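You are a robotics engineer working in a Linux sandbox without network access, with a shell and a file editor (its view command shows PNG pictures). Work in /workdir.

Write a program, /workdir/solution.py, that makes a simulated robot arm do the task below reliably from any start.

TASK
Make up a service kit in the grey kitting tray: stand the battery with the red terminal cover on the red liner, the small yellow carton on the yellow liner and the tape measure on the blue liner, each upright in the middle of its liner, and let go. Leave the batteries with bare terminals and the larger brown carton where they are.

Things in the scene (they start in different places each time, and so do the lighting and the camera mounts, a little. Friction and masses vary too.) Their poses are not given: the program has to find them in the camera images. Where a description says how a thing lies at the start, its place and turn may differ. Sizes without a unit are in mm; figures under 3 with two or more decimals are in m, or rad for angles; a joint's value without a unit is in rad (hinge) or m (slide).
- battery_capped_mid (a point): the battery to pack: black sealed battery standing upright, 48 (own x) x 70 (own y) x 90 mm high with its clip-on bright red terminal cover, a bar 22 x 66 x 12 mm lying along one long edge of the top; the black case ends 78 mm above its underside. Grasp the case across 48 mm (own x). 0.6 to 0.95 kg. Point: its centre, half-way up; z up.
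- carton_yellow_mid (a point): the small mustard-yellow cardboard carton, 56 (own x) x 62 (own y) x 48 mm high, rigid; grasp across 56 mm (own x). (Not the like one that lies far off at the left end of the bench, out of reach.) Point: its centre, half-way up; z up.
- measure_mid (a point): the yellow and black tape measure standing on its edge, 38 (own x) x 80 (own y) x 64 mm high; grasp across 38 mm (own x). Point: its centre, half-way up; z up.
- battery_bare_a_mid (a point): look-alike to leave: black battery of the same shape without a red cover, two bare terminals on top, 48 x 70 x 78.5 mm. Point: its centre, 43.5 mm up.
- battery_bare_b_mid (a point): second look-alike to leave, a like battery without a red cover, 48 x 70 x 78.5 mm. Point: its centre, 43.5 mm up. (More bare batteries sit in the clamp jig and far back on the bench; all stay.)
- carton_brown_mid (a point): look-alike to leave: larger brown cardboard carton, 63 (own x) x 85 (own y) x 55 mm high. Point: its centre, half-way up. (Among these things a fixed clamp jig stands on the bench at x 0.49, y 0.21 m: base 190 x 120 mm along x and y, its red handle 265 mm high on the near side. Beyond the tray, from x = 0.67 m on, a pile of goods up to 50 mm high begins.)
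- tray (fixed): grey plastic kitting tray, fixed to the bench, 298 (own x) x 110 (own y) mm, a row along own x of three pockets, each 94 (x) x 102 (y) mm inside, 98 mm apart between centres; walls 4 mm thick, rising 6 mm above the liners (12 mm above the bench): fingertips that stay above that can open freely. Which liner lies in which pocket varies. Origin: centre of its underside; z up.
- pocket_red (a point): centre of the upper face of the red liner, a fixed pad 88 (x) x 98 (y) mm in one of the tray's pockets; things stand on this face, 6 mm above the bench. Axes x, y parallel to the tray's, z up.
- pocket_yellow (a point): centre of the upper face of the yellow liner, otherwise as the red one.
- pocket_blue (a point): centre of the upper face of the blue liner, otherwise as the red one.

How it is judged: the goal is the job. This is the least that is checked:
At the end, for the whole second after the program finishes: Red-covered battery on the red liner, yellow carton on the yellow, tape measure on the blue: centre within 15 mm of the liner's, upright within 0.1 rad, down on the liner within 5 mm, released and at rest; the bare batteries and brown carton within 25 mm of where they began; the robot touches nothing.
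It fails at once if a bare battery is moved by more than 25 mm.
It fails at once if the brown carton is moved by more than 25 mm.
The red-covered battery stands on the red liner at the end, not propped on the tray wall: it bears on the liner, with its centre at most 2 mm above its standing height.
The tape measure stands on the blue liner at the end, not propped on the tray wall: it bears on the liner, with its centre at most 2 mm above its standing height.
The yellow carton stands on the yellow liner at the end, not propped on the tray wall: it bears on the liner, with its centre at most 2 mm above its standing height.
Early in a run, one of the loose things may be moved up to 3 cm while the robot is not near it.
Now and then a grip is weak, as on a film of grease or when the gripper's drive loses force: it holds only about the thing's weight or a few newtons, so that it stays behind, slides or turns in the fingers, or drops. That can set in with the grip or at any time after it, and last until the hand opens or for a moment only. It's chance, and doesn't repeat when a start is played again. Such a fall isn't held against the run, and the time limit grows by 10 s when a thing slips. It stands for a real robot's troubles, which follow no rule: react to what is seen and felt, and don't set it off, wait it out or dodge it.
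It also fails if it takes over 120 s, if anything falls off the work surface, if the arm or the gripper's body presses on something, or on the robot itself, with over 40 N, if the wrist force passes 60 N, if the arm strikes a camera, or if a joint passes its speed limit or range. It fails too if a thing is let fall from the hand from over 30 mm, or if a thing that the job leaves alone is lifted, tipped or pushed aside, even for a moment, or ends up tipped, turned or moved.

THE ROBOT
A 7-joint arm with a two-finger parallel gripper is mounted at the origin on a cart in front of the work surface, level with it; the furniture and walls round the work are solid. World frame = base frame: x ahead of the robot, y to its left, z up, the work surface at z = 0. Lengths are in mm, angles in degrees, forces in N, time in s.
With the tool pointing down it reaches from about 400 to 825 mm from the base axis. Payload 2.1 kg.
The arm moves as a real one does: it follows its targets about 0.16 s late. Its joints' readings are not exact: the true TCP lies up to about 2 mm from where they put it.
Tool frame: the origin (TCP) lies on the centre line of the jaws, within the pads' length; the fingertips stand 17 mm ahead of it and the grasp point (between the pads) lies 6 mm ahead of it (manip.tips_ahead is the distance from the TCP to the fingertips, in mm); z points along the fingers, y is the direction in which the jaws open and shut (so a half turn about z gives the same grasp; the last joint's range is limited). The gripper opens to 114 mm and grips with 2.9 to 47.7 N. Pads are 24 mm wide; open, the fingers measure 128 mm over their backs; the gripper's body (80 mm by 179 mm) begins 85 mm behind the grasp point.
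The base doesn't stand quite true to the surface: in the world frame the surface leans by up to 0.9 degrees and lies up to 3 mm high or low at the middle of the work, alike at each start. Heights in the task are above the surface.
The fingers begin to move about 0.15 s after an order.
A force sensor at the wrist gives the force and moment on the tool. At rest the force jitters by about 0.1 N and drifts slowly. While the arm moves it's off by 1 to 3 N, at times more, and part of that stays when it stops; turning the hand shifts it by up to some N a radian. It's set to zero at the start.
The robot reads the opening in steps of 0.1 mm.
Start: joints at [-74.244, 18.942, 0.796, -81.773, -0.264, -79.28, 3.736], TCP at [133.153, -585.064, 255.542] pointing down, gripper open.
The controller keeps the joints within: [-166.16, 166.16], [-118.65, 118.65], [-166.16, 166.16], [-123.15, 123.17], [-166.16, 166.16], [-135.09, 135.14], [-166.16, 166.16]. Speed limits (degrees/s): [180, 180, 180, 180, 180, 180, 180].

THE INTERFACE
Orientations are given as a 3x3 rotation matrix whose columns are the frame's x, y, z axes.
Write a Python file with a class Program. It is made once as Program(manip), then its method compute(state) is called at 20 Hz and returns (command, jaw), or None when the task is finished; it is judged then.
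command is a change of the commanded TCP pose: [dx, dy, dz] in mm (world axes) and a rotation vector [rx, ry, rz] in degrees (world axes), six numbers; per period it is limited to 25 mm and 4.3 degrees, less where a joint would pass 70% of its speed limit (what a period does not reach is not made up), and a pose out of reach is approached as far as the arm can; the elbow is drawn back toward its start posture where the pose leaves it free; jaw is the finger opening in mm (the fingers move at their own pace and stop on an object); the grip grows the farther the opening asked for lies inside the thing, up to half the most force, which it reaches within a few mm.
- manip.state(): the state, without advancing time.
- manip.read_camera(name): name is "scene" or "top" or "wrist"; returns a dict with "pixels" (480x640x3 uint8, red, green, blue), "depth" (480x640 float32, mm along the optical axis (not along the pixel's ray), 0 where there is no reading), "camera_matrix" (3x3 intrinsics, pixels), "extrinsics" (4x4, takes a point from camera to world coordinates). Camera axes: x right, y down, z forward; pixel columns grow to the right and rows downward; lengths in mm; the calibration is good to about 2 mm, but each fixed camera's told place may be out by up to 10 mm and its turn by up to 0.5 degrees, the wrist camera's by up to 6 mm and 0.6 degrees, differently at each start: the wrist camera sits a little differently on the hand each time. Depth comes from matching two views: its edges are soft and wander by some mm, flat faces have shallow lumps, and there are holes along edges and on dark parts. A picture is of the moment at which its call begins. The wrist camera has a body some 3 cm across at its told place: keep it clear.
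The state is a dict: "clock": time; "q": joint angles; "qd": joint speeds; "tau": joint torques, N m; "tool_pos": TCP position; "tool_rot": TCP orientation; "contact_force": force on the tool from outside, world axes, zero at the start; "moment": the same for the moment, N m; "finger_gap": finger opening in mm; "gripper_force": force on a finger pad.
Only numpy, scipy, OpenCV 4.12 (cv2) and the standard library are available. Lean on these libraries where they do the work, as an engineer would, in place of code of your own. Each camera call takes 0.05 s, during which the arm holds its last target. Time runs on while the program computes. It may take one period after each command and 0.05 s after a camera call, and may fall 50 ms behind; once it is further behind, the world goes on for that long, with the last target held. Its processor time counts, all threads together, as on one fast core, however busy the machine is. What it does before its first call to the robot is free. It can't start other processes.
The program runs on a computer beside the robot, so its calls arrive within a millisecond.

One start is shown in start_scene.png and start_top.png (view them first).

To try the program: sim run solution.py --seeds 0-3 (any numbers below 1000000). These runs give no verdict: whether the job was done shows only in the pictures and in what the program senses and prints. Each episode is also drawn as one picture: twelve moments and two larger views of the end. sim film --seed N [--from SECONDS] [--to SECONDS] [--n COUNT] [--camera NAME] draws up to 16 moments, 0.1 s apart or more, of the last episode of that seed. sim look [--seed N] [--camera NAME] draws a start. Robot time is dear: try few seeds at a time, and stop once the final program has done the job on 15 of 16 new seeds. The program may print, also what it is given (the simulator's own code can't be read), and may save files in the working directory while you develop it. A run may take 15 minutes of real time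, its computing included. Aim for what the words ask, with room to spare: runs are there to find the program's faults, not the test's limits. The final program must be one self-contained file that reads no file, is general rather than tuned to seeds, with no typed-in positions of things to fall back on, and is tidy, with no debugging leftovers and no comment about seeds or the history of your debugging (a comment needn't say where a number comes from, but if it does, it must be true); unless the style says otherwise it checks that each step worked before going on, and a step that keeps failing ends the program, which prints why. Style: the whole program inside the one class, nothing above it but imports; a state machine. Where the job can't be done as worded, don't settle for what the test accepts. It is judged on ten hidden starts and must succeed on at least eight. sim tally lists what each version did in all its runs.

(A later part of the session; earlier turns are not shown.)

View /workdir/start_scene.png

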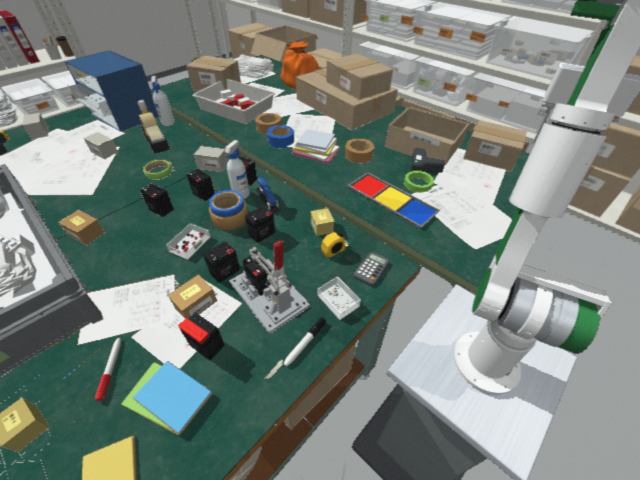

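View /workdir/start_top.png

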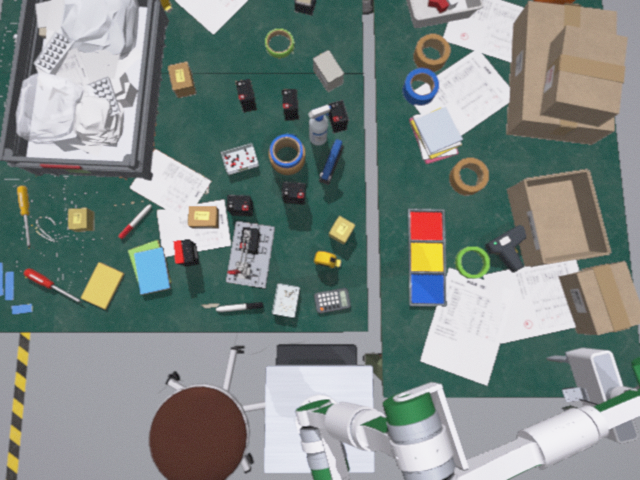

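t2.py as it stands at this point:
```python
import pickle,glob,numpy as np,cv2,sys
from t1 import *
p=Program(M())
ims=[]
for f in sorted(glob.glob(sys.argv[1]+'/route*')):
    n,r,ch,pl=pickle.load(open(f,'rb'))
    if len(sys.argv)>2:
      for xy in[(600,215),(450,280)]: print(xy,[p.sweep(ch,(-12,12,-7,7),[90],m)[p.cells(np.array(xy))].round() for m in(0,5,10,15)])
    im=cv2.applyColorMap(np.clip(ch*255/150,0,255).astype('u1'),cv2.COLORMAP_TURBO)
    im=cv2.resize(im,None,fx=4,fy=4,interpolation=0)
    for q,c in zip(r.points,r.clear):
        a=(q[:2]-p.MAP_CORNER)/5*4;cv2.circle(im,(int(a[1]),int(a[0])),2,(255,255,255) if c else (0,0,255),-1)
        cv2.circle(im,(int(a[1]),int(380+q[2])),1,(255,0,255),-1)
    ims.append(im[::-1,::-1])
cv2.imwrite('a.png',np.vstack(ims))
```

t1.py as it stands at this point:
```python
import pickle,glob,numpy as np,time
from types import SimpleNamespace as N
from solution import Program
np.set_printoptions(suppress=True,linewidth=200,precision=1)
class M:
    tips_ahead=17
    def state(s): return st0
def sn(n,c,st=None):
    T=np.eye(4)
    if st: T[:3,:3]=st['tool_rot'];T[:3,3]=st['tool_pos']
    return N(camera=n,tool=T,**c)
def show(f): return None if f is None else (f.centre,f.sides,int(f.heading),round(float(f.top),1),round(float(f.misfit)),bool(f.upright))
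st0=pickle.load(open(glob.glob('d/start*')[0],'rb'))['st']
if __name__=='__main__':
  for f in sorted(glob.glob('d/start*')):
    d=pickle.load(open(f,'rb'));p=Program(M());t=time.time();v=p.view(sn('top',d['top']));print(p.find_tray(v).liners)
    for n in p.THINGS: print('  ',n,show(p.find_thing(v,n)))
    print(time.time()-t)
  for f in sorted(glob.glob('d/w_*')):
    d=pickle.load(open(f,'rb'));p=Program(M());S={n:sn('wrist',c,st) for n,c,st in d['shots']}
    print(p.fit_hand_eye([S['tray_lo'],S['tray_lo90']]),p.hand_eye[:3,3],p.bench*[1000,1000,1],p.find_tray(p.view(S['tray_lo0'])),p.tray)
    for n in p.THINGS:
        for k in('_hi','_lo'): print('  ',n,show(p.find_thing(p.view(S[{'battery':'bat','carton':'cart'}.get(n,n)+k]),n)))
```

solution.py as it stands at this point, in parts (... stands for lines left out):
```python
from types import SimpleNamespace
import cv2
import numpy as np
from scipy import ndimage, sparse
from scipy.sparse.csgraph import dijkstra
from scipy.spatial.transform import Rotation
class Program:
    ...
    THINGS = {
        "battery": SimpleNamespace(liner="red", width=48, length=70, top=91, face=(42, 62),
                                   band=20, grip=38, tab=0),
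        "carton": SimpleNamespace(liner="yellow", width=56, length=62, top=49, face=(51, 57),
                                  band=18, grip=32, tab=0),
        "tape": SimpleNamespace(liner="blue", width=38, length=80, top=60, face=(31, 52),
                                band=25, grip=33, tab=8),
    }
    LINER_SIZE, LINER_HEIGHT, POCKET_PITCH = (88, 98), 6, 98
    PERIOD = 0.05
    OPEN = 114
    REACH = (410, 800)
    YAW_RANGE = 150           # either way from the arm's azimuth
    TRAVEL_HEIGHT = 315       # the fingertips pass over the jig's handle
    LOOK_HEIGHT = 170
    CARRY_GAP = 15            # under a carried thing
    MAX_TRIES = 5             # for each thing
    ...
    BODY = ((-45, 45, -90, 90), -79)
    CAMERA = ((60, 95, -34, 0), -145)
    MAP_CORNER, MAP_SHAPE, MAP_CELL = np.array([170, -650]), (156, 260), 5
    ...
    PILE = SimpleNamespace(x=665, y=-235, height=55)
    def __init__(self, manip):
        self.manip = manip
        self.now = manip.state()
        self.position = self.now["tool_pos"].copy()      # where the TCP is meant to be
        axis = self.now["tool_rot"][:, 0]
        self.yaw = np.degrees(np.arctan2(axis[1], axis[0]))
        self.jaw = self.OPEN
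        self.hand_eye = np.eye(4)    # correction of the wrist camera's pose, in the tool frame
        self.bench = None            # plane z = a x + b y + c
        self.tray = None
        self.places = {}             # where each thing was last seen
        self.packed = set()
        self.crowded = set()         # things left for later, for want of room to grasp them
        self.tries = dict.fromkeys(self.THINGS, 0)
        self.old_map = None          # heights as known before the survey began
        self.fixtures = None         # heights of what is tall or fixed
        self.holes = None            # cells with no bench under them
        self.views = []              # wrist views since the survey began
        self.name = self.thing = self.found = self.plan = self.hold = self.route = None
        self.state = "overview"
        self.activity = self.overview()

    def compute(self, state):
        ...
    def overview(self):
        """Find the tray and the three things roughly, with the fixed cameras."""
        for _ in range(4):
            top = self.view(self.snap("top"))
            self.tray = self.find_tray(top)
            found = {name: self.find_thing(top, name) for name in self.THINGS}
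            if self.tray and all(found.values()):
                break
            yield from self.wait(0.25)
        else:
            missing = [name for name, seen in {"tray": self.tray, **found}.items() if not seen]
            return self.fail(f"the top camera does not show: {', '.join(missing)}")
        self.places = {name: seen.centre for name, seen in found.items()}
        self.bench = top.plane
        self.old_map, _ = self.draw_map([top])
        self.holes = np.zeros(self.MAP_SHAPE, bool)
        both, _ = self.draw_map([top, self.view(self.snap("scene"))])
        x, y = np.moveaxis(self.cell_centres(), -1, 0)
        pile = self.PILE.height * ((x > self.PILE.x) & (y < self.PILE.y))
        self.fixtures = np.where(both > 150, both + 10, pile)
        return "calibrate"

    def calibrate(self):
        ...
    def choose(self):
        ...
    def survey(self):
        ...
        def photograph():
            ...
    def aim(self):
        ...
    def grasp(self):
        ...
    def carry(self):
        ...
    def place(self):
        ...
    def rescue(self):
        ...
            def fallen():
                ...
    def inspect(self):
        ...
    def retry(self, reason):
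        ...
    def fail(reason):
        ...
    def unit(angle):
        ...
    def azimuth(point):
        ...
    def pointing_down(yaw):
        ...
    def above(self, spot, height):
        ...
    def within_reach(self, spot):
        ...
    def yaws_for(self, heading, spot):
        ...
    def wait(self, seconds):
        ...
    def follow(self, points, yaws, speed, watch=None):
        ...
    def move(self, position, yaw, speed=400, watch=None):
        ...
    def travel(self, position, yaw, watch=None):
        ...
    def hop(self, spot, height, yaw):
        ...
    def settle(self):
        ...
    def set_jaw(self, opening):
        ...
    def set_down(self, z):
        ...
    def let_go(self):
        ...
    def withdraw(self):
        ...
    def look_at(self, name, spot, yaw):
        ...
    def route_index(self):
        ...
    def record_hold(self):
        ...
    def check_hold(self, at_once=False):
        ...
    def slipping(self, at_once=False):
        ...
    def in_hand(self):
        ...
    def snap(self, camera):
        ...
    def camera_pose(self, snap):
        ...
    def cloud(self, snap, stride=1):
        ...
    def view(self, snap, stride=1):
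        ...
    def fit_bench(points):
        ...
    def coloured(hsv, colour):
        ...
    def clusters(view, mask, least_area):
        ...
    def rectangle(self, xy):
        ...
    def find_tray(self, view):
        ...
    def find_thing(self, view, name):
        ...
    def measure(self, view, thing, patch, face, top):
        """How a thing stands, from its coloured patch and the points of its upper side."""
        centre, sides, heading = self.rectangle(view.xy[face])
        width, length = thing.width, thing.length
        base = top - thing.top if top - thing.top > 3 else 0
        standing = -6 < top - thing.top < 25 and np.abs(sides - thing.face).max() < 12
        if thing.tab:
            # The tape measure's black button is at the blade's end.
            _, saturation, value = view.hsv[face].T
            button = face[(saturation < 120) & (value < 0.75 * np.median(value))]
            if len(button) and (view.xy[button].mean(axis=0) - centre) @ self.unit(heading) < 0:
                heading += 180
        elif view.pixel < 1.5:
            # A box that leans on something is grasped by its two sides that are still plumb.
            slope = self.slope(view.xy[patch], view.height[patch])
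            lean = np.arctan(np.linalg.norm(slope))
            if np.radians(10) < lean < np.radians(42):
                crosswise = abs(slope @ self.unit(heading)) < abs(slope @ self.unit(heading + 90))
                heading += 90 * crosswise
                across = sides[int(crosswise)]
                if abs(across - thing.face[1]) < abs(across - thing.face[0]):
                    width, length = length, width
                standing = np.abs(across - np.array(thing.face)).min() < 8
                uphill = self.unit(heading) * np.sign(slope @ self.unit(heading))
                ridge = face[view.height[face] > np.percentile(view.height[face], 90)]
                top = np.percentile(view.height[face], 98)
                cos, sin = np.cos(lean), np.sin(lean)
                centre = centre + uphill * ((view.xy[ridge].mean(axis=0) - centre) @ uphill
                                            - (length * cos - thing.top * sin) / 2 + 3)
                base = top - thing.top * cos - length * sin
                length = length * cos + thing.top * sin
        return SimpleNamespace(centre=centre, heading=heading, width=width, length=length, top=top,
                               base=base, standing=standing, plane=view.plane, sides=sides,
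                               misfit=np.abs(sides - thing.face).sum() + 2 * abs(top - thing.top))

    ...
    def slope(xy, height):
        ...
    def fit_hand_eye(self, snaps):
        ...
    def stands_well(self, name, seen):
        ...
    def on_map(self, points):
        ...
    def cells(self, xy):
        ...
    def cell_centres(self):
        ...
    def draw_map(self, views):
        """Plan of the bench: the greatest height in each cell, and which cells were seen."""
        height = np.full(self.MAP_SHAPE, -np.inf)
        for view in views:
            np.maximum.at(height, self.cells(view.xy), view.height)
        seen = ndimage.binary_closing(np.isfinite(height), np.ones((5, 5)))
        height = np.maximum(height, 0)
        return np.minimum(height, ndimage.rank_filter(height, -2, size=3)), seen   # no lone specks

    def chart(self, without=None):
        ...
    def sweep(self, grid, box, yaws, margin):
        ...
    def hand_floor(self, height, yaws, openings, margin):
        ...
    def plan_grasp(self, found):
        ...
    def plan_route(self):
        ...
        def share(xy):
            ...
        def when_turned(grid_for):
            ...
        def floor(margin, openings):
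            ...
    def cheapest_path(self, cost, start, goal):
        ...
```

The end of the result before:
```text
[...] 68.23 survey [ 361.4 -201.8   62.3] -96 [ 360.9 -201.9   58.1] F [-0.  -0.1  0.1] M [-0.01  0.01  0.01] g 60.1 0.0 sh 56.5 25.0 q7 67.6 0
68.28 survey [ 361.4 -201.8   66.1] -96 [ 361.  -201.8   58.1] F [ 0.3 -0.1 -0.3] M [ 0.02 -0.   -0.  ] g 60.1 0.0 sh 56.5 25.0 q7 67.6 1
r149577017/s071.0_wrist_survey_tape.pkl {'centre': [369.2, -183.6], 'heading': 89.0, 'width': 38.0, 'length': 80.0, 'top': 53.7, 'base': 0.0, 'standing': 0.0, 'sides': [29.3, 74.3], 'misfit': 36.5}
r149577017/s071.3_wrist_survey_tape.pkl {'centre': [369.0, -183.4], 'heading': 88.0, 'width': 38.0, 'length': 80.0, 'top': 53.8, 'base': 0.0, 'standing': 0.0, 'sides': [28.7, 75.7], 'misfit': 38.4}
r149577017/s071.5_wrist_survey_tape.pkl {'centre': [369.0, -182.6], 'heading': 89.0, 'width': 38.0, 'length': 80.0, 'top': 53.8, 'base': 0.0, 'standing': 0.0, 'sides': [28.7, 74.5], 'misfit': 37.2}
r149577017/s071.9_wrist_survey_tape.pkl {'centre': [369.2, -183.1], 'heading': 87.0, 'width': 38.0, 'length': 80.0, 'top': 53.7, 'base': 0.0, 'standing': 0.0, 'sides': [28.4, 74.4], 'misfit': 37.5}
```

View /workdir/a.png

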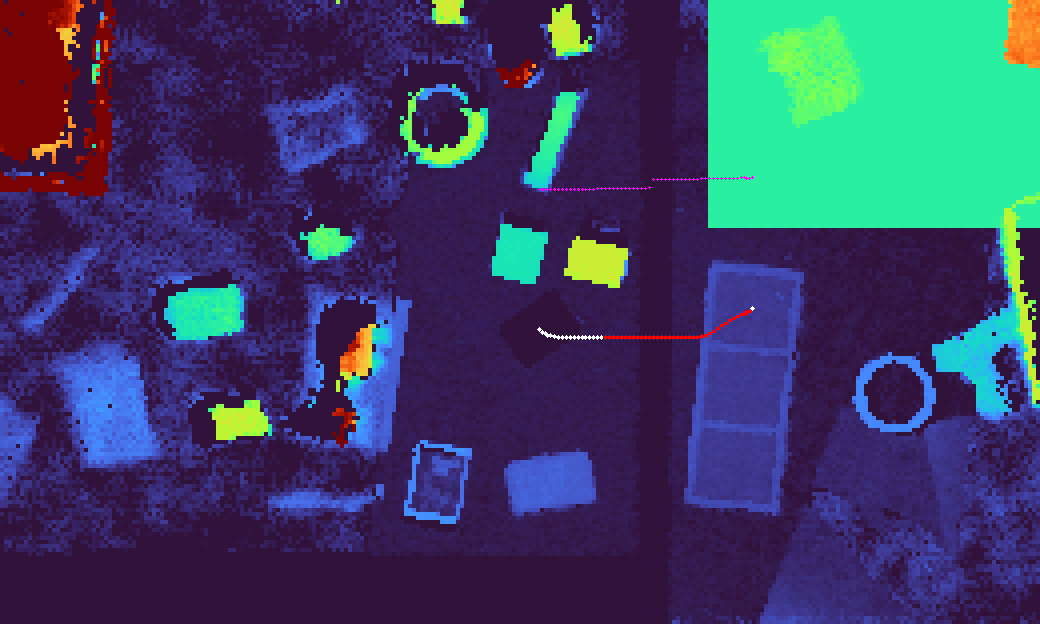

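```bash
cd /workdir; python3 t2.py d/r149577017;  python3 -c "
import cv2;a=cv2.imread('a.png');cv2.imwrite('a.png',a[-624:])"; python3 - <<'E'
from t1 import *
n,r,ch,pl=pickle.load(open(sorted(glob.glob('d/r149577017/route*'))[-1],'rb'))
print(np.c_[r.points,r.yaws][::4].round())
E
```

View /workdir/a.png

```text
[[ 650.  243.   45.  -71.]
 [ 666.  226.   46.  -73.]
 [ 675.  207.   46.  -74.]
 [ 677.  187.   46.  -76.]
 [ 675.  168.   47.  -77.]
 [ 668.  148.   47.  -78.]
 [ 657.  128.   47.  -79.]
 [ 645.  108.   47.  -81.]
 [ 631.   90.   46.  -82.]
 [ 612.   75.   46.  -84.]
 [ 592.   61.   46.  -85.]
 [ 572.   42.   46.  -87.]
 [ 552.   23.   46.  -89.]
 [ 533.    3.   46.  -91.]
 [ 512.  -13.   46.  -92.]
 [ 492.  -26.   46.  -94.]
 [ 472.  -43.   46.  -96.]
 [ 453.  -61.   46.  -96.]
 [ 433.  -75.   47.  -96.]
 [ 414.  -86.   94.  -96.]
 [ 401. -103.   94.  -96.]
 [ 394. -123.   95.  -96.]
 [ 387. -142.   95.  -96.]
 [ 379. -163.   94.  -96.]
 [ 369. -182.   67.  -96.]
 [ 361. -203.   58.  -96.]
 [ 360. -222.   58.  -96.]
 [ 366. -242.   58.  -96.]
 [ 371. -257.   59.  -96.]]
```

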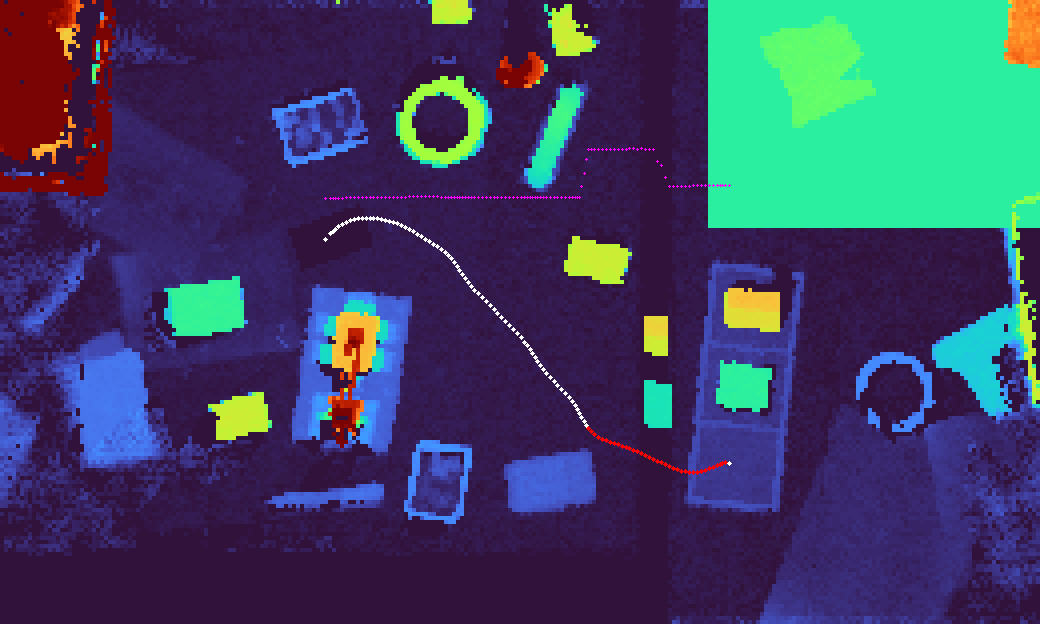

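```bash
cd /workdir; python3 - <<'E'
s=open('solution.py').read()
def rep(a,b,n=1):
    global s
    assert s.count(a)==n,(s.count(a),a)
    s=s.replace(a,b)
rep('''        for view in views:
            np.maximum.at(height, self.cells(view.xy), view.height)
''','''        for view in views:
            np.maximum.at(height, self.cells(view.xy), view.height)
            np.maximum.at(height, self.cells(view.holes), 0)
''')
rep('''        self.old_map, _ = self.draw_map([top])
        self.holes = np.zeros(self.MAP_SHAPE, bool)
        both, _ = self.draw_map([top, self.view(self.snap("scene"))])
''','''        self.old_map, _ = self.draw_map([top, self.view(self.snap("scene"))])
''')
rep('np.where(both > 150, both + 10, pile)','np.where(self.old_map > 150, self.old_map + 10, pile)')
rep('''        self.holes = None            # cells with no bench under them
''','''        self.holes = np.zeros(self.MAP_SHAPE, bool)      # cells with no bench under them
''')
rep(' plane=view.plane, sides=sides,',' plane=view.plane,')
open('solution.py','w').write(s)
E
sed -i 's/s.found.sides.round(1),//' wrap.txt; cat solution.py; awk 'length>100' solution.py
```

```text
from types import SimpleNamespace

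import cv2
import numpy as np
from scipy import ndimage, sparse
from scipy.sparse.csgraph import dijkstra
from scipy.spatial.transform import Rotation


class Program:
    """Packs the service kit: battery, carton and tape measure, each onto its liner.

    A state machine. Each state is a generator method that yields one motion
    command per period and returns the name of the next state:

        overview -> calibrate -> choose -> survey -> aim -> grasp -> carry
                 -> place -> inspect -> choose ... -> done

    A thing that slips is put down (rescue) and sought again (survey). A step
    that keeps failing leads to "failed". Lengths are in mm, angles in degrees.
    "Height" is measured from the bench, "z" in the world frame, and "yaw" is
    the heading of the tool's x axis, which lies along a held thing's own y.
    """

    # width, length: footprint. top, face: height and size of the upper side as the
    # camera sees it, down to band below the top. grip: height of the TCP when grasping.
    # tab: how far the footprint's centre lies from the body's, toward the tape's blade.
    THINGS = {
        "battery": SimpleNamespace(liner="red", width=48, length=70, top=91, face=(42, 62),
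                                   band=20, grip=38, tab=0),
        "carton": SimpleNamespace(liner="yellow", width=56, length=62, top=49, face=(51, 57),
                                  band=18, grip=32, tab=0),
        "tape": SimpleNamespace(liner="blue", width=38, length=80, top=60, face=(31, 52),
                                band=25, grip=33, tab=8),
    }
    LINER_SIZE, LINER_HEIGHT, POCKET_PITCH = (88, 98), 6, 98

    PERIOD = 0.05
    OPEN = 114
    REACH = (410, 800)
    YAW_RANGE = 150           # either way from the arm's azimuth
    TRAVEL_HEIGHT = 315       # the fingertips pass over the jig's handle
    LOOK_HEIGHT = 170
    CARRY_GAP = 15            # under a carried thing
    MAX_TRIES = 5             # for each thing

    # Parts of the hand: extent in tool x and y, and how far they reach below the TCP.
    BODY = ((-45, 45, -90, 90), -79)
    CAMERA = ((60, 95, -34, 0), -145)

    MAP_CORNER, MAP_SHAPE, MAP_CELL = np.array([170, -650]), (156, 260), 5
    # The pile of goods beyond the tray is solid even where the cameras show bare bench,
    # so it is always drawn into the map: beyond this x, right of this y, this high.
    PILE = SimpleNamespace(x=665, y=-235, height=55)

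    def __init__(self, manip):
        self.manip = manip
        self.now = manip.state()
        self.position = self.now["tool_pos"].copy()      # where the TCP is meant to be
        axis = self.now["tool_rot"][:, 0]
        self.yaw = np.degrees(np.arctan2(axis[1], axis[0]))
        self.jaw = self.OPEN
        self.hand_eye = np.eye(4)    # correction of the wrist camera's pose, in the tool frame
        self.bench = None            # plane z = a x + b y + c
        self.tray = None
        self.places = {}             # where each thing was last seen
        self.packed = set()
        self.crowded = set()         # things left for later, for want of room to grasp them
        self.tries = dict.fromkeys(self.THINGS, 0)
        self.old_map = None          # heights as known before the survey began
        self.fixtures = None         # heights of what is tall or fixed
        self.holes = np.zeros(self.MAP_SHAPE, bool)      # cells with no bench under them
        self.views = []              # wrist views since the survey began
        self.name = self.thing = self.found = self.plan = self.hold = self.route = None
        self.state = "overview"
        self.activity = self.overview()

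    def compute(self, state):
        self.now = state
        while self.state not in ("done", "failed"):
            try:
                return next(self.activity), self.jaw
            except StopIteration as finished:
                self.state = finished.value
                if self.state not in ("done", "failed"):
                    self.activity = getattr(self, self.state)()
        return None

    # ---------------------------------------------------------------- states

    def overview(self):
        """Find the tray and the three things roughly, with the fixed cameras."""
        for _ in range(4):
            top = self.view(self.snap("top"))
            self.tray = self.find_tray(top)
            found = {name: self.find_thing(top, name) for name in self.THINGS}
            if self.tray and all(found.values()):
                break
            yield from self.wait(0.25)
        else:
            missing = [name for name, seen in {"tray": self.tray, **found}.items() if not seen]
            return self.fail(f"the top camera does not show: {', '.join(missing)}")
        self.places = {name: seen.centre for name, seen in found.items()}
        self.bench = top.plane
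        self.old_map, _ = self.draw_map([top, self.view(self.snap("scene"))])
        x, y = np.moveaxis(self.cell_centres(), -1, 0)
        pile = self.PILE.height * ((x > self.PILE.x) & (y < self.PILE.y))
        self.fixtures = np.where(self.old_map > 150, self.old_map + 10, pile)
        return "calibrate"

    def calibrate(self):
        """Look at the tray twice, half a turn apart: the wrist camera's error changes sign."""
        for _ in range(2):
            snaps = []
            side = self.azimuth(self.tray.centre) + 90
            across = np.clip(self.tray.heading % 180, side - 40, side + 40)
            for yaw in (across - 180, across):
                spot = self.tray.centre - 20 * self.unit(yaw)
                yield from self.travel(self.above(spot, 260), yaw)
                yield from self.wait(0.4)
                snaps.append(self.snap("wrist"))
            if self.fit_hand_eye(snaps):
                return "choose"
        return self.fail("the wrist camera does not show the tray from both sides")

    def choose(self):
        """Take the thing nearest the tray next, which clears the way for the others."""
        yield from self.wait(self.PERIOD)
        waiting = [name for name in self.THINGS if name not in self.packed]
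        if not waiting:
            return "done"
        self.name = min(waiting, key=lambda name: (
            name in self.crowded, np.linalg.norm(self.places[name] - self.tray.centre)))
        self.thing = self.THINGS[self.name]
        return "survey"

    def survey(self):
        """Fly to where the thing was last seen, mapping the way, and find it there."""
        self.tries[self.name] += 1
        if self.tries[self.name] > self.MAX_TRIES:
            return self.fail(f"the {self.name} is not packed after {self.MAX_TRIES} tries")
        yield from self.withdraw()
        yield from self.move(self.above(self.position[:2], self.TRAVEL_HEIGHT), self.yaw)
        snaps = [self.snap("wrist")]

        def photograph():
            if np.linalg.norm(self.now["tool_pos"] - snaps[-1].tool[:3, 3]) > 110:
                snaps.append(self.snap("wrist"))

        spot = self.within_reach(self.places[self.name])
        yaw = min(self.yaws_for(self.tray.heading, spot), key=lambda yaw: abs(yaw - self.yaw))
        yield from self.travel(self.above(spot, self.TRAVEL_HEIGHT), yaw, photograph)
        yield from self.wait(0.3)
        view = self.view(self.snap("wrist"))
        self.old_map = self.chart()
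        self.views = [self.view(snap, stride=2) for snap in snaps] + [view]
        for each in self.views:
            self.holes[self.cells(each.holes)] = True
        self.found = self.find_thing(view, self.name)
        if self.found and self.found.standing:
            self.places[self.name] = self.found.centre
            return "aim"
        elsewhere = self.find_thing(self.view(self.snap("top")), self.name)
        best = min(filter(None, (self.found, elsewhere)), key=lambda seen: seen.misfit, default=None)
        if best:
            self.places[self.name] = best.centre
        return self.retry("not seen standing upright where it was expected")

    def aim(self):
        """Measure the thing from straight above and choose a grasp with room for the hand."""
        rough = self.plan_grasp(self.found)
        yaw = rough.yaw if rough else self.yaw
        self.found = yield from self.look_at(self.name, self.found.centre, yaw)
        if not self.found:
            return self.retry("not seen from close by")
        self.places[self.name] = self.found.centre
        if not self.found.standing:
            return self.retry("it does not stand upright")
        self.plan = self.plan_grasp(self.found)
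        if not self.plan:
            print(f"{self.name}: no room for the hand")
            self.crowded.add(self.name)
            return "choose"
        return "grasp"

    def grasp(self):
        """Lower the open fingers round the thing and close them."""
        plan = self.plan
        self.jaw = plan.opening
        yield from self.hop(self.found.centre, self.found.top + 30, plan.yaw)
        yield from self.settle()
        rest = self.now["contact_force"][2]
        blocked = yield from self.move(plan.position, plan.yaw, speed=70,
                                       watch=lambda: self.now["contact_force"][2] - rest > 8)
        if blocked:
            return self.retry("the fingers struck something")
        yield from self.settle()
        self.route = self.plan_route()
        yield from self.set_jaw(self.found.width - 10)
        self.hold = self.record_hold()
        if not self.hold:
            yield from self.set_jaw(plan.opening)
            return self.retry("the fingers did not get hold of it")
        return "carry"

    def carry(self):
        """Lift the thing and take it to its pocket, low down, watching it in the fingers."""
        route = self.route
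        slipped = yield from self.move(route.points[0], self.yaw, speed=150, watch=self.slipping)
        if not slipped:
            slipped = yield from self.follow(route.points, route.yaws, 240, self.slipping)
        return "rescue" if slipped else "place"

    def place(self):
        """Stand the thing on its liner and let go."""
        spot = self.route.points[-1, :2]
        touch = self.above(spot, self.LINER_HEIGHT + self.plan.grip)
        slipped = yield from self.move(touch + [0, 0, 12], self.yaw, speed=120, watch=self.slipping)
        if not slipped:
            yield from self.settle()
        if slipped or self.slipping(at_once=True):
            return "rescue"
        yield from self.set_down(touch[2])
        return "inspect"

    def rescue(self):
        """The grip is failing: put the thing down, on a clear spot if it gets that far."""
        print(f"{self.name}: the grip is failing, putting it down")
        route, hold = self.route, self.hold
        here = self.route_index()
        clear = np.flatnonzero(route.clear)
        there = clear[np.abs(clear - here).argmin()]
        if there != here and self.in_hand():
            way = np.linspace(here, there, abs(there - here) + 1).round().astype(int)
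            lift = hold.sag

            def fallen():
                self.check_hold()
                return not self.in_hand() or hold.sag > lift + self.CARRY_GAP

            yield from self.follow(route.points[way] + [0, 0, lift], route.yaws[way], 200, fallen)
        yield from self.wait(0.2)
        self.check_hold(at_once=True)
        here = self.route_index()
        touch = self.above(self.position[:2], route.ground[here] + self.plan.grip)
        near = touch + [0, 0, self.CARRY_GAP + hold.sag]
        if route.clear[here] and near[2] < self.position[2] and hold.sag < self.CARRY_GAP:
            yield from self.move(near, self.yaw, speed=80, watch=lambda: not self.in_hand())
        if self.in_hand():
            yield from self.set_down(touch[2] + 4)
        else:
            yield from self.let_go()
        self.places[self.name] = self.position[:2].copy()
        return "inspect" if here >= len(route.points) - 3 else "survey"

    def inspect(self):
        """Check that the thing stands well in its pocket; after the last one, check them all."""
        self.packed.add(self.name)
        others = self.packed - {self.name} if len(self.packed) == len(self.THINGS) else ()
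        for name in (self.name, *sorted(others)):
            liner = self.tray.liners[self.THINGS[name].liner]
            seen = yield from self.look_at(name, liner, self.yaw)
            self.places[name] = seen.centre if seen else liner
            if not self.stands_well(name, seen):
                self.packed.remove(name)
        return "choose"

    def retry(self, reason):
        print(f"{self.name}: {reason}")
        return "survey"

    @staticmethod
    def fail(reason):
        print(f"Stopped: {reason}.")
        return "failed"

    # ---------------------------------------------------------------- motion

    @staticmethod
    def unit(angle):
        return np.array([np.cos(np.radians(angle)), np.sin(np.radians(angle))])

    @staticmethod
    def azimuth(point):
        return np.degrees(np.arctan2(point[1], point[0]))

    @staticmethod
    def pointing_down(yaw):
        return Rotation.from_euler("xz", [180, yaw], degrees=True)

    def above(self, spot, height):
        return np.array([*spot, self.bench @ [*spot, 1] + height])

    def within_reach(self, spot):
        radius = np.linalg.norm(spot)
        return spot * np.clip(radius, *self.REACH) / radius

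    def yaws_for(self, heading, spot):
        """The yaws along this heading, either way, that the last joint allows at this spot."""
        yaws = heading % 180 + 180 * np.arange(-2, 2)
        return yaws[np.abs(yaws - self.azimuth(spot)) <= self.YAW_RANGE]

    def wait(self, seconds):
        for _ in range(round(seconds / self.PERIOD)):
            yield np.zeros(6)

    def follow(self, points, yaws, speed, watch=None):
        """Run through the points. Returns True if watch(), asked every period, stopped it."""
        poses = np.vstack([[*self.position, self.yaw], np.column_stack([points, yaws])])
        steps = np.diff(poses, axis=0)
        turn_rate, ramp = 78, 0.3
        times = np.maximum(np.linalg.norm(steps[:, :3], axis=1) / speed,
                           np.abs(steps[:, 3]) / turn_rate)
        times = np.r_[0, np.cumsum(times + 1e-9)]
        progress = pace = 0.0
        while progress < times[-1]:
            pace = min(1, pace + self.PERIOD / ramp, np.sqrt(2 * (times[-1] - progress) / ramp))
            progress += pace * self.PERIOD
            pose = np.array([np.interp(progress, times, column) for column in poses.T])
            command = np.r_[pose[:3] - self.position, 0, 0, pose[3] - self.yaw]
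            self.position, self.yaw = pose[:3], pose[3]
            yield command
            if watch and watch():
                return True
        return False

    def move(self, position, yaw, speed=400, watch=None):
        return (yield from self.follow([position], [yaw], speed, watch))
< truncated lines 329-551 >
..."]:
                    row = np.array([red, yellow, blue])
                    centre = row.mean(axis=0)
                    along = np.linalg.svd(row - centre)[2][0]
                    slots = np.argsort(np.argsort(row @ along)) - 1
                    ideal = centre + self.POCKET_PITCH * np.outer(slots, along)
                    if np.abs(row - ideal).max() < 8:
                        return SimpleNamespace(centre=centre, heading=self.azimuth(along) + 90,
                                               liners=dict(zip(liners, ideal)))
        return None

    def find_thing(self, view, name):
        """Of the raised patches in the thing's colour, the one that best fits its size."""
        thing = self.THINGS[name]
        raised = (view.height > 20) & (view.height < 135)
        candidates = []
        for patch in self.clusters(view, raised & self.coloured(view.hsv, name), 450):
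            middle = view.xy[patch].mean(axis=0)
            if np.linalg.norm(middle) > self.REACH[1] + 30:
                continue
            top = np.percentile(view.height[patch], 85)
            level = ((np.abs(view.xy - middle).max(axis=1) < 65)
                     & (view.height > max(top - thing.band, 15)) & (view.height < top + 9))
            face = max(self.clusters(view, level, 450), default=None,
                       key=lambda points: np.isin(patch, points).sum())
            if face is None:
                continue
            candidates.append(self.measure(view, thing, patch, face, top))
        return min(candidates, key=lambda candidate: candidate.misfit, default=None)

    def measure(self, view, thing, patch, face, top):
        """How a thing stands, from its coloured patch and the points of its upper side."""
        centre, sides, heading = self.rectangle(view.xy[face])
        width, length = thing.width, thing.length
        base = top - thing.top if top - thing.top > 3 else 0
        standing = -6 < top - thing.top < 25 and np.abs(sides - thing.face).max() < 12
        if thing.tab:
            # The tape measure's black button is at the blade's end.
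            _, saturation, value = view.hsv[face].T
            button = face[(saturation < 120) & (value < 0.75 * np.median(value))]
            if len(button) and (view.xy[button].mean(axis=0) - centre) @ self.unit(heading) < 0:
                heading += 180
        elif view.pixel < 1.5:
            # A box that leans on something is grasped by its two sides that are still plumb.
            slope = self.slope(view.xy[patch], view.height[patch])
            lean = np.arctan(np.linalg.norm(slope))
            if np.radians(10) < lean < np.radians(42):
                crosswise = abs(slope @ self.unit(heading)) < abs(slope @ self.unit(heading + 90))
                heading += 90 * crosswise
                across = sides[int(crosswise)]
                if abs(across - thing.face[1]) < abs(across - thing.face[0]):
                    width, length = length, width
                standing = np.abs(across - np.array(thing.face)).min() < 8
                uphill = self.unit(heading) * np.sign(slope @ self.unit(heading))
                ridge = face[view.height[face] > np.percentile(view.height[face], 90)]
                top = np.percentile(view.height[face], 98)
                cos, sin = np.cos(lean), np.sin(lean)
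                centre = centre + uphill * ((view.xy[ridge].mean(axis=0) - centre) @ uphill
                                            - (length * cos - thing.top * sin) / 2 + 3)
                base = top - thing.top * cos - length * sin
                length = length * cos + thing.top * sin
        return SimpleNamespace(centre=centre, heading=heading, width=width, length=length, top=top,
                               base=base, standing=standing, plane=view.plane,
                               misfit=np.abs(sides - thing.face).sum() + 2 * abs(top - thing.top))

    @staticmethod
    def slope(xy, height):
        """Gradient of the plane, steep ones apart, that most of the points lie in."""
        basis = np.column_stack([xy - xy.mean(axis=0), np.ones(len(xy))])
        triples = np.random.default_rng(0).integers(len(xy), size=(150, 3))
        planes = (np.linalg.pinv(basis[triples]) @ height[triples][..., None])[..., 0]
        near = np.abs(planes @ basis.T - height) < 1.5
        best = near[(near.sum(axis=1) * (np.hypot(*planes.T[:2]) < 0.9)).argmax()]
        return np.linalg.lstsq(basis[best], height[best], rcond=None)[0][:2]

    def fit_hand_eye(self, snaps):
        """Correct the wrist camera so that two opposite views agree on bench and tray."""
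        turns = [snap.tool[:3, :3] for snap in snaps]
        self.hand_eye = np.eye(4)
        normals = [np.r_[-self.view(snap, stride=2).plane[:2], 1] for snap in snaps]
        lean = turns[0].T @ np.cross(normals[0], np.mean(normals, axis=0))
        self.hand_eye[:3, :3] = Rotation.from_rotvec(lean).as_matrix()
        views = [self.view(snap) for snap in snaps]
        trays = [self.find_tray(view) for view in views]
        if not all(trays):
            return False
        shift = np.linalg.solve((turns[0] - turns[1])[:2, :2], trays[1].centre - trays[0].centre)
        self.hand_eye[:2, 3] = shift
        self.tray = trays[0]
        self.tray.centre = self.tray.centre + turns[0][:2, :2] @ shift
        for colour in self.tray.liners:
            self.tray.liners[colour] = (trays[0].liners[colour] + trays[1].liners[colour]) / 2
        self.bench = (views[0].plane + views[1].plane) / 2
        return np.linalg.norm(shift) < 15

    def stands_well(self, name, seen):
        """Whether the thing is upright, down on its liner and in the middle of it."""
        thing = self.THINGS[name]
        liner = self.tray.liners[thing.liner]
        if not seen:
            print(f"{name}: not seen on its liner")
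            return False
        miss = np.linalg.norm(seen.centre + thing.tab * self.unit(seen.heading) - liner)
        lift = seen.top - thing.top - self.LINER_HEIGHT
        good = seen.standing and miss < 8 and abs(lift) < 2
        print(f"{name}: {'packed' if good else 'badly placed'}, {miss:.1f} mm from the middle "
              f"of its liner, top {lift:+.1f} mm from its standing height")
        return good

    # ---------------------------------------------------------------- planning

    def on_map(self, points):
        cells = (points[:, :2] - self.MAP_CORNER) / self.MAP_CELL
        return ((cells >= 0) & (cells < self.MAP_SHAPE)).all(axis=1)

    def cells(self, xy):
        cells = ((xy - self.MAP_CORNER) / self.MAP_CELL).astype(int)
        return tuple(np.clip(cells, 0, np.array(self.MAP_SHAPE) - 1).T)

    def cell_centres(self):
        return self.MAP_CORNER + (np.moveaxis(np.indices(self.MAP_SHAPE), 0, -1) + 0.5) * self.MAP_CELL

    def draw_map(self, views):
        """Plan of the bench: the greatest height in each cell, and which cells were seen."""
        height = np.full(self.MAP_SHAPE, -np.inf)
        for view in views:
            np.maximum.at(height, self.cells(view.xy), view.height)
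            np.maximum.at(height, self.cells(view.holes), 0)
        seen = ndimage.binary_closing(np.isfinite(height), np.ones((5, 5)))
        height = np.maximum(height, 0)
        return np.minimum(height, ndimage.rank_filter(height, -2, size=3)), seen   # no lone specks

    def chart(self, without=None):
        """Heights from the latest wrist views, else from older ones, less the thing to move."""
        height, seen = self.draw_map(self.views)
        height = np.where(seen, height, np.maximum(height, self.old_map))
        if without:
            along = self.unit(without.heading)
            offset = self.cell_centres() - without.centre - self.thing.tab * along
            own = ((np.abs(offset @ along) < without.length / 2 + 8)
                   & (np.abs(offset @ [-along[1], along[0]]) < without.width / 2 + 8))
            height[own & (height < without.top + 10)] = 0
        return np.maximum(height, self.fixtures)

    def sweep(self, grid, box, yaws, margin):
        """For each TCP cell, the grid's greatest value under a tool-frame box at these yaws."""
        x0, x1, y0, y1 = np.add(box, [-margin, margin, -margin, margin])
        corners = np.array([[x0, y0, 0], [x1, y0, 0], [x1, y1, 0], [x0, y1, 0]]) / self.MAP_CELL
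        half = int(np.linalg.norm(corners, axis=1).max()) + 1
        kernel = np.zeros((2 * half + 1,) * 2, np.uint8)
        for yaw in yaws:
            outline = self.pointing_down(yaw).apply(corners)[:, [1, 0]] + half
            cv2.fillConvexPoly(kernel, outline.round().astype(np.int32), 1)
        return cv2.dilate(grid.astype(np.float32), kernel)

    def hand_floor(self, height, yaws, openings, margin):
        """For each cell, the TCP height at which the hand would touch something."""
        inner, outer, tips = min(openings) / 2, max(openings) / 2 + 7, self.manip.tips_ahead
        parts = [((-12, 12, inner, outer), tips, margin), ((-12, 12, -outer, -inner), tips, margin),
                 (*self.BODY, margin + 6), (*self.CAMERA, margin + 6)]
        return np.max([self.sweep(height, box, yaws, room) + below for box, below, room in parts],
                      axis=0)

    def plan_grasp(self, found):
        """The deepest, roomiest grasp across the thing's width; None if the hand won't fit."""
        thing = self.thing
        height = self.chart(without=found)
        liner = self.tray.liners[thing.liner]
        options = []
        for yaw in self.yaws_for(found.heading, found.centre):
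            last_yaw = min(self.yaws_for(self.tray.heading, liner), key=lambda y: abs(y - yaw))
            for play, margin in ((28, 4), (20, 4), (14, 3), (10, 1)):
                floor = self.hand_floor(height, [yaw], [found.width + play], margin)
                tcp = max(found.base + thing.grip, floor[self.cells(found.centre)] + 8)
                if tcp - self.manip.tips_ahead > found.top - 20:
                    continue
                options.append(SimpleNamespace(
                    yaw=yaw, last_yaw=last_yaw, opening=found.width + play, height=tcp,
                    grip=tcp - found.base,
                    position=np.array([*found.centre, found.plane @ [*found.centre, 1] + tcp]),
                    tab=thing.tab * np.sign(self.unit(yaw) @ self.unit(found.heading)),
                    cost=4 * tcp - 3 * play + abs(last_yaw - yaw) + 0.3 * abs(yaw - self.yaw)))
        return min(options, key=lambda option: option.cost, default=None)

    def plan_route(self):
        """A way to the pocket that goes round things rather than over them, and keeps low."""
        found, plan = self.found, self.plan
        chart = self.chart(without=found)
        load = (plan.tab - found.length / 2, plan.tab + found.length / 2,
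                -found.width / 2, found.width / 2)
        start = plan.position[:2]
        goal = self.tray.liners[self.thing.liner] - plan.tab * self.unit(plan.last_yaw)

        # The hand turns with its distance from the start, and has finished well before the
        # tray, so that the thing crosses the gap between the benches lengthwise.
        span = np.linalg.norm(goal - start) + 1e-6
        turning = min(span, max(span - 230, 20))
        turn = plan.last_yaw - plan.yaw

        def share(xy):
            return np.minimum(np.linalg.norm(xy - start, axis=-1) / turning, 1)

        def when_turned(grid_for):
            """For each cell, the greatest of grid_for(yaws) over the yaws the hand has there."""
            count = 1 + int(abs(turn) / 15)
            shares = share(self.cell_centres())
            return np.max([np.where(np.abs(shares - (k + 0.5) / count) <= 0.5 / count + 8 / turning,
                                    grid_for(plan.yaw + turn * (k + np.array([0, 0.5, 1])) / count), 0)
                           for k in range(count)], axis=0)

        def floor(margin, openings):
            return when_turned(lambda yaws: np.maximum(
                self.sweep(chart, load, yaws, margin) + plan.grip,
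                self.hand_floor(chart, yaws, openings, margin)))

        lowest = floor(13, [found.width])
        holes = when_turned(lambda yaws: self.sweep(self.holes, load, yaws, 5))
        radius = np.linalg.norm(self.cell_centres(), axis=-1)
        cost = (1 + (lowest + floor(23, [found.width]) - 2 * plan.grip) / 20 + 2 * holes
                + 100 * ((radius < self.REACH[0]) | (radius > self.REACH[1])))
        path = self.cheapest_path(cost, start, goal)
        cells = self.cells(path)

        length = np.r_[0, np.cumsum(np.linalg.norm(np.diff(path, axis=0), axis=1))]
        distance = np.maximum(np.abs(length[:, None] - length) - 12, 0)
        heights = ndimage.grey_closing(lowest[cells], size=9, mode="nearest")
        heights = (heights - 2.5 * distance).max(axis=1) + self.CARRY_GAP
        clear = (floor(6, [found.width, plan.opening])[cells] < plan.grip + 8) & (holes[cells] == 0)
        clear[[0, -1]] = True
        ground = np.zeros(len(path))
        ground[[0, -1]] = found.base, self.LINER_HEIGHT
        return SimpleNamespace(points=np.array([self.above(*p) for p in zip(path, heights)]),
                               yaws=plan.yaw + turn * share(path), clear=clear, ground=ground)

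    def cheapest_path(self, cost, start, goal):
        """Smoothed shortest path over the map's cells."""
        nodes = np.arange(cost.size).reshape(cost.shape)
        pairs = [(nodes[:-1], nodes[1:], 1), (nodes[:, :-1], nodes[:, 1:], 1),
                 (nodes[:-1, :-1], nodes[1:, 1:], 2 ** 0.5), (nodes[:-1, 1:], nodes[1:, :-1], 2 ** 0.5)]
        weights, tails, heads = np.hstack([
            [(step * (cost.flat[a] + cost.flat[b])).ravel(), a.ravel(), b.ravel()]
            for a, b, step in pairs])
        graph = sparse.csr_matrix((weights, (tails.astype(int), heads.astype(int))), (cost.size,) * 2)
        _, toward = dijkstra(graph, directed=False, indices=nodes[self.cells(goal)],
                             return_predecessors=True)
        chain = [nodes[self.cells(start)]]
        while toward[chain[-1]] >= 0:
            chain.append(toward[chain[-1]])
        path = ndimage.gaussian_filter1d(self.cell_centres().reshape(-1, 2)[chain], 3, axis=0,
                                         mode="nearest")
        return np.vstack([start, path, goal])
        best = min(filter(None, (self.found, elsewhere)), key=lambda seen: seen.misfit, default=None)
        rays = np.dstack([u, v, np.ones_like(u)]) @ (pose[:3, :3] @ np.linalg.inv(snap.camera_matrix)).T
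        return self.MAP_CORNER + (np.moveaxis(np.indices(self.MAP_SHAPE), 0, -1) + 0.5) * self.MAP_CELL
                                    grid_for(plan.yaw + turn * (k + np.array([0, 0.5, 1])) / count), 0)
                 (nodes[:-1, :-1], nodes[1:, 1:], 2 ** 0.5), (nodes[:-1, 1:], nodes[1:, :-1], 2 ** 0.5)]
        graph = sparse.csr_matrix((weights, (tails.astype(int), heads.astype(int))), (cost.size,) * 2)
```

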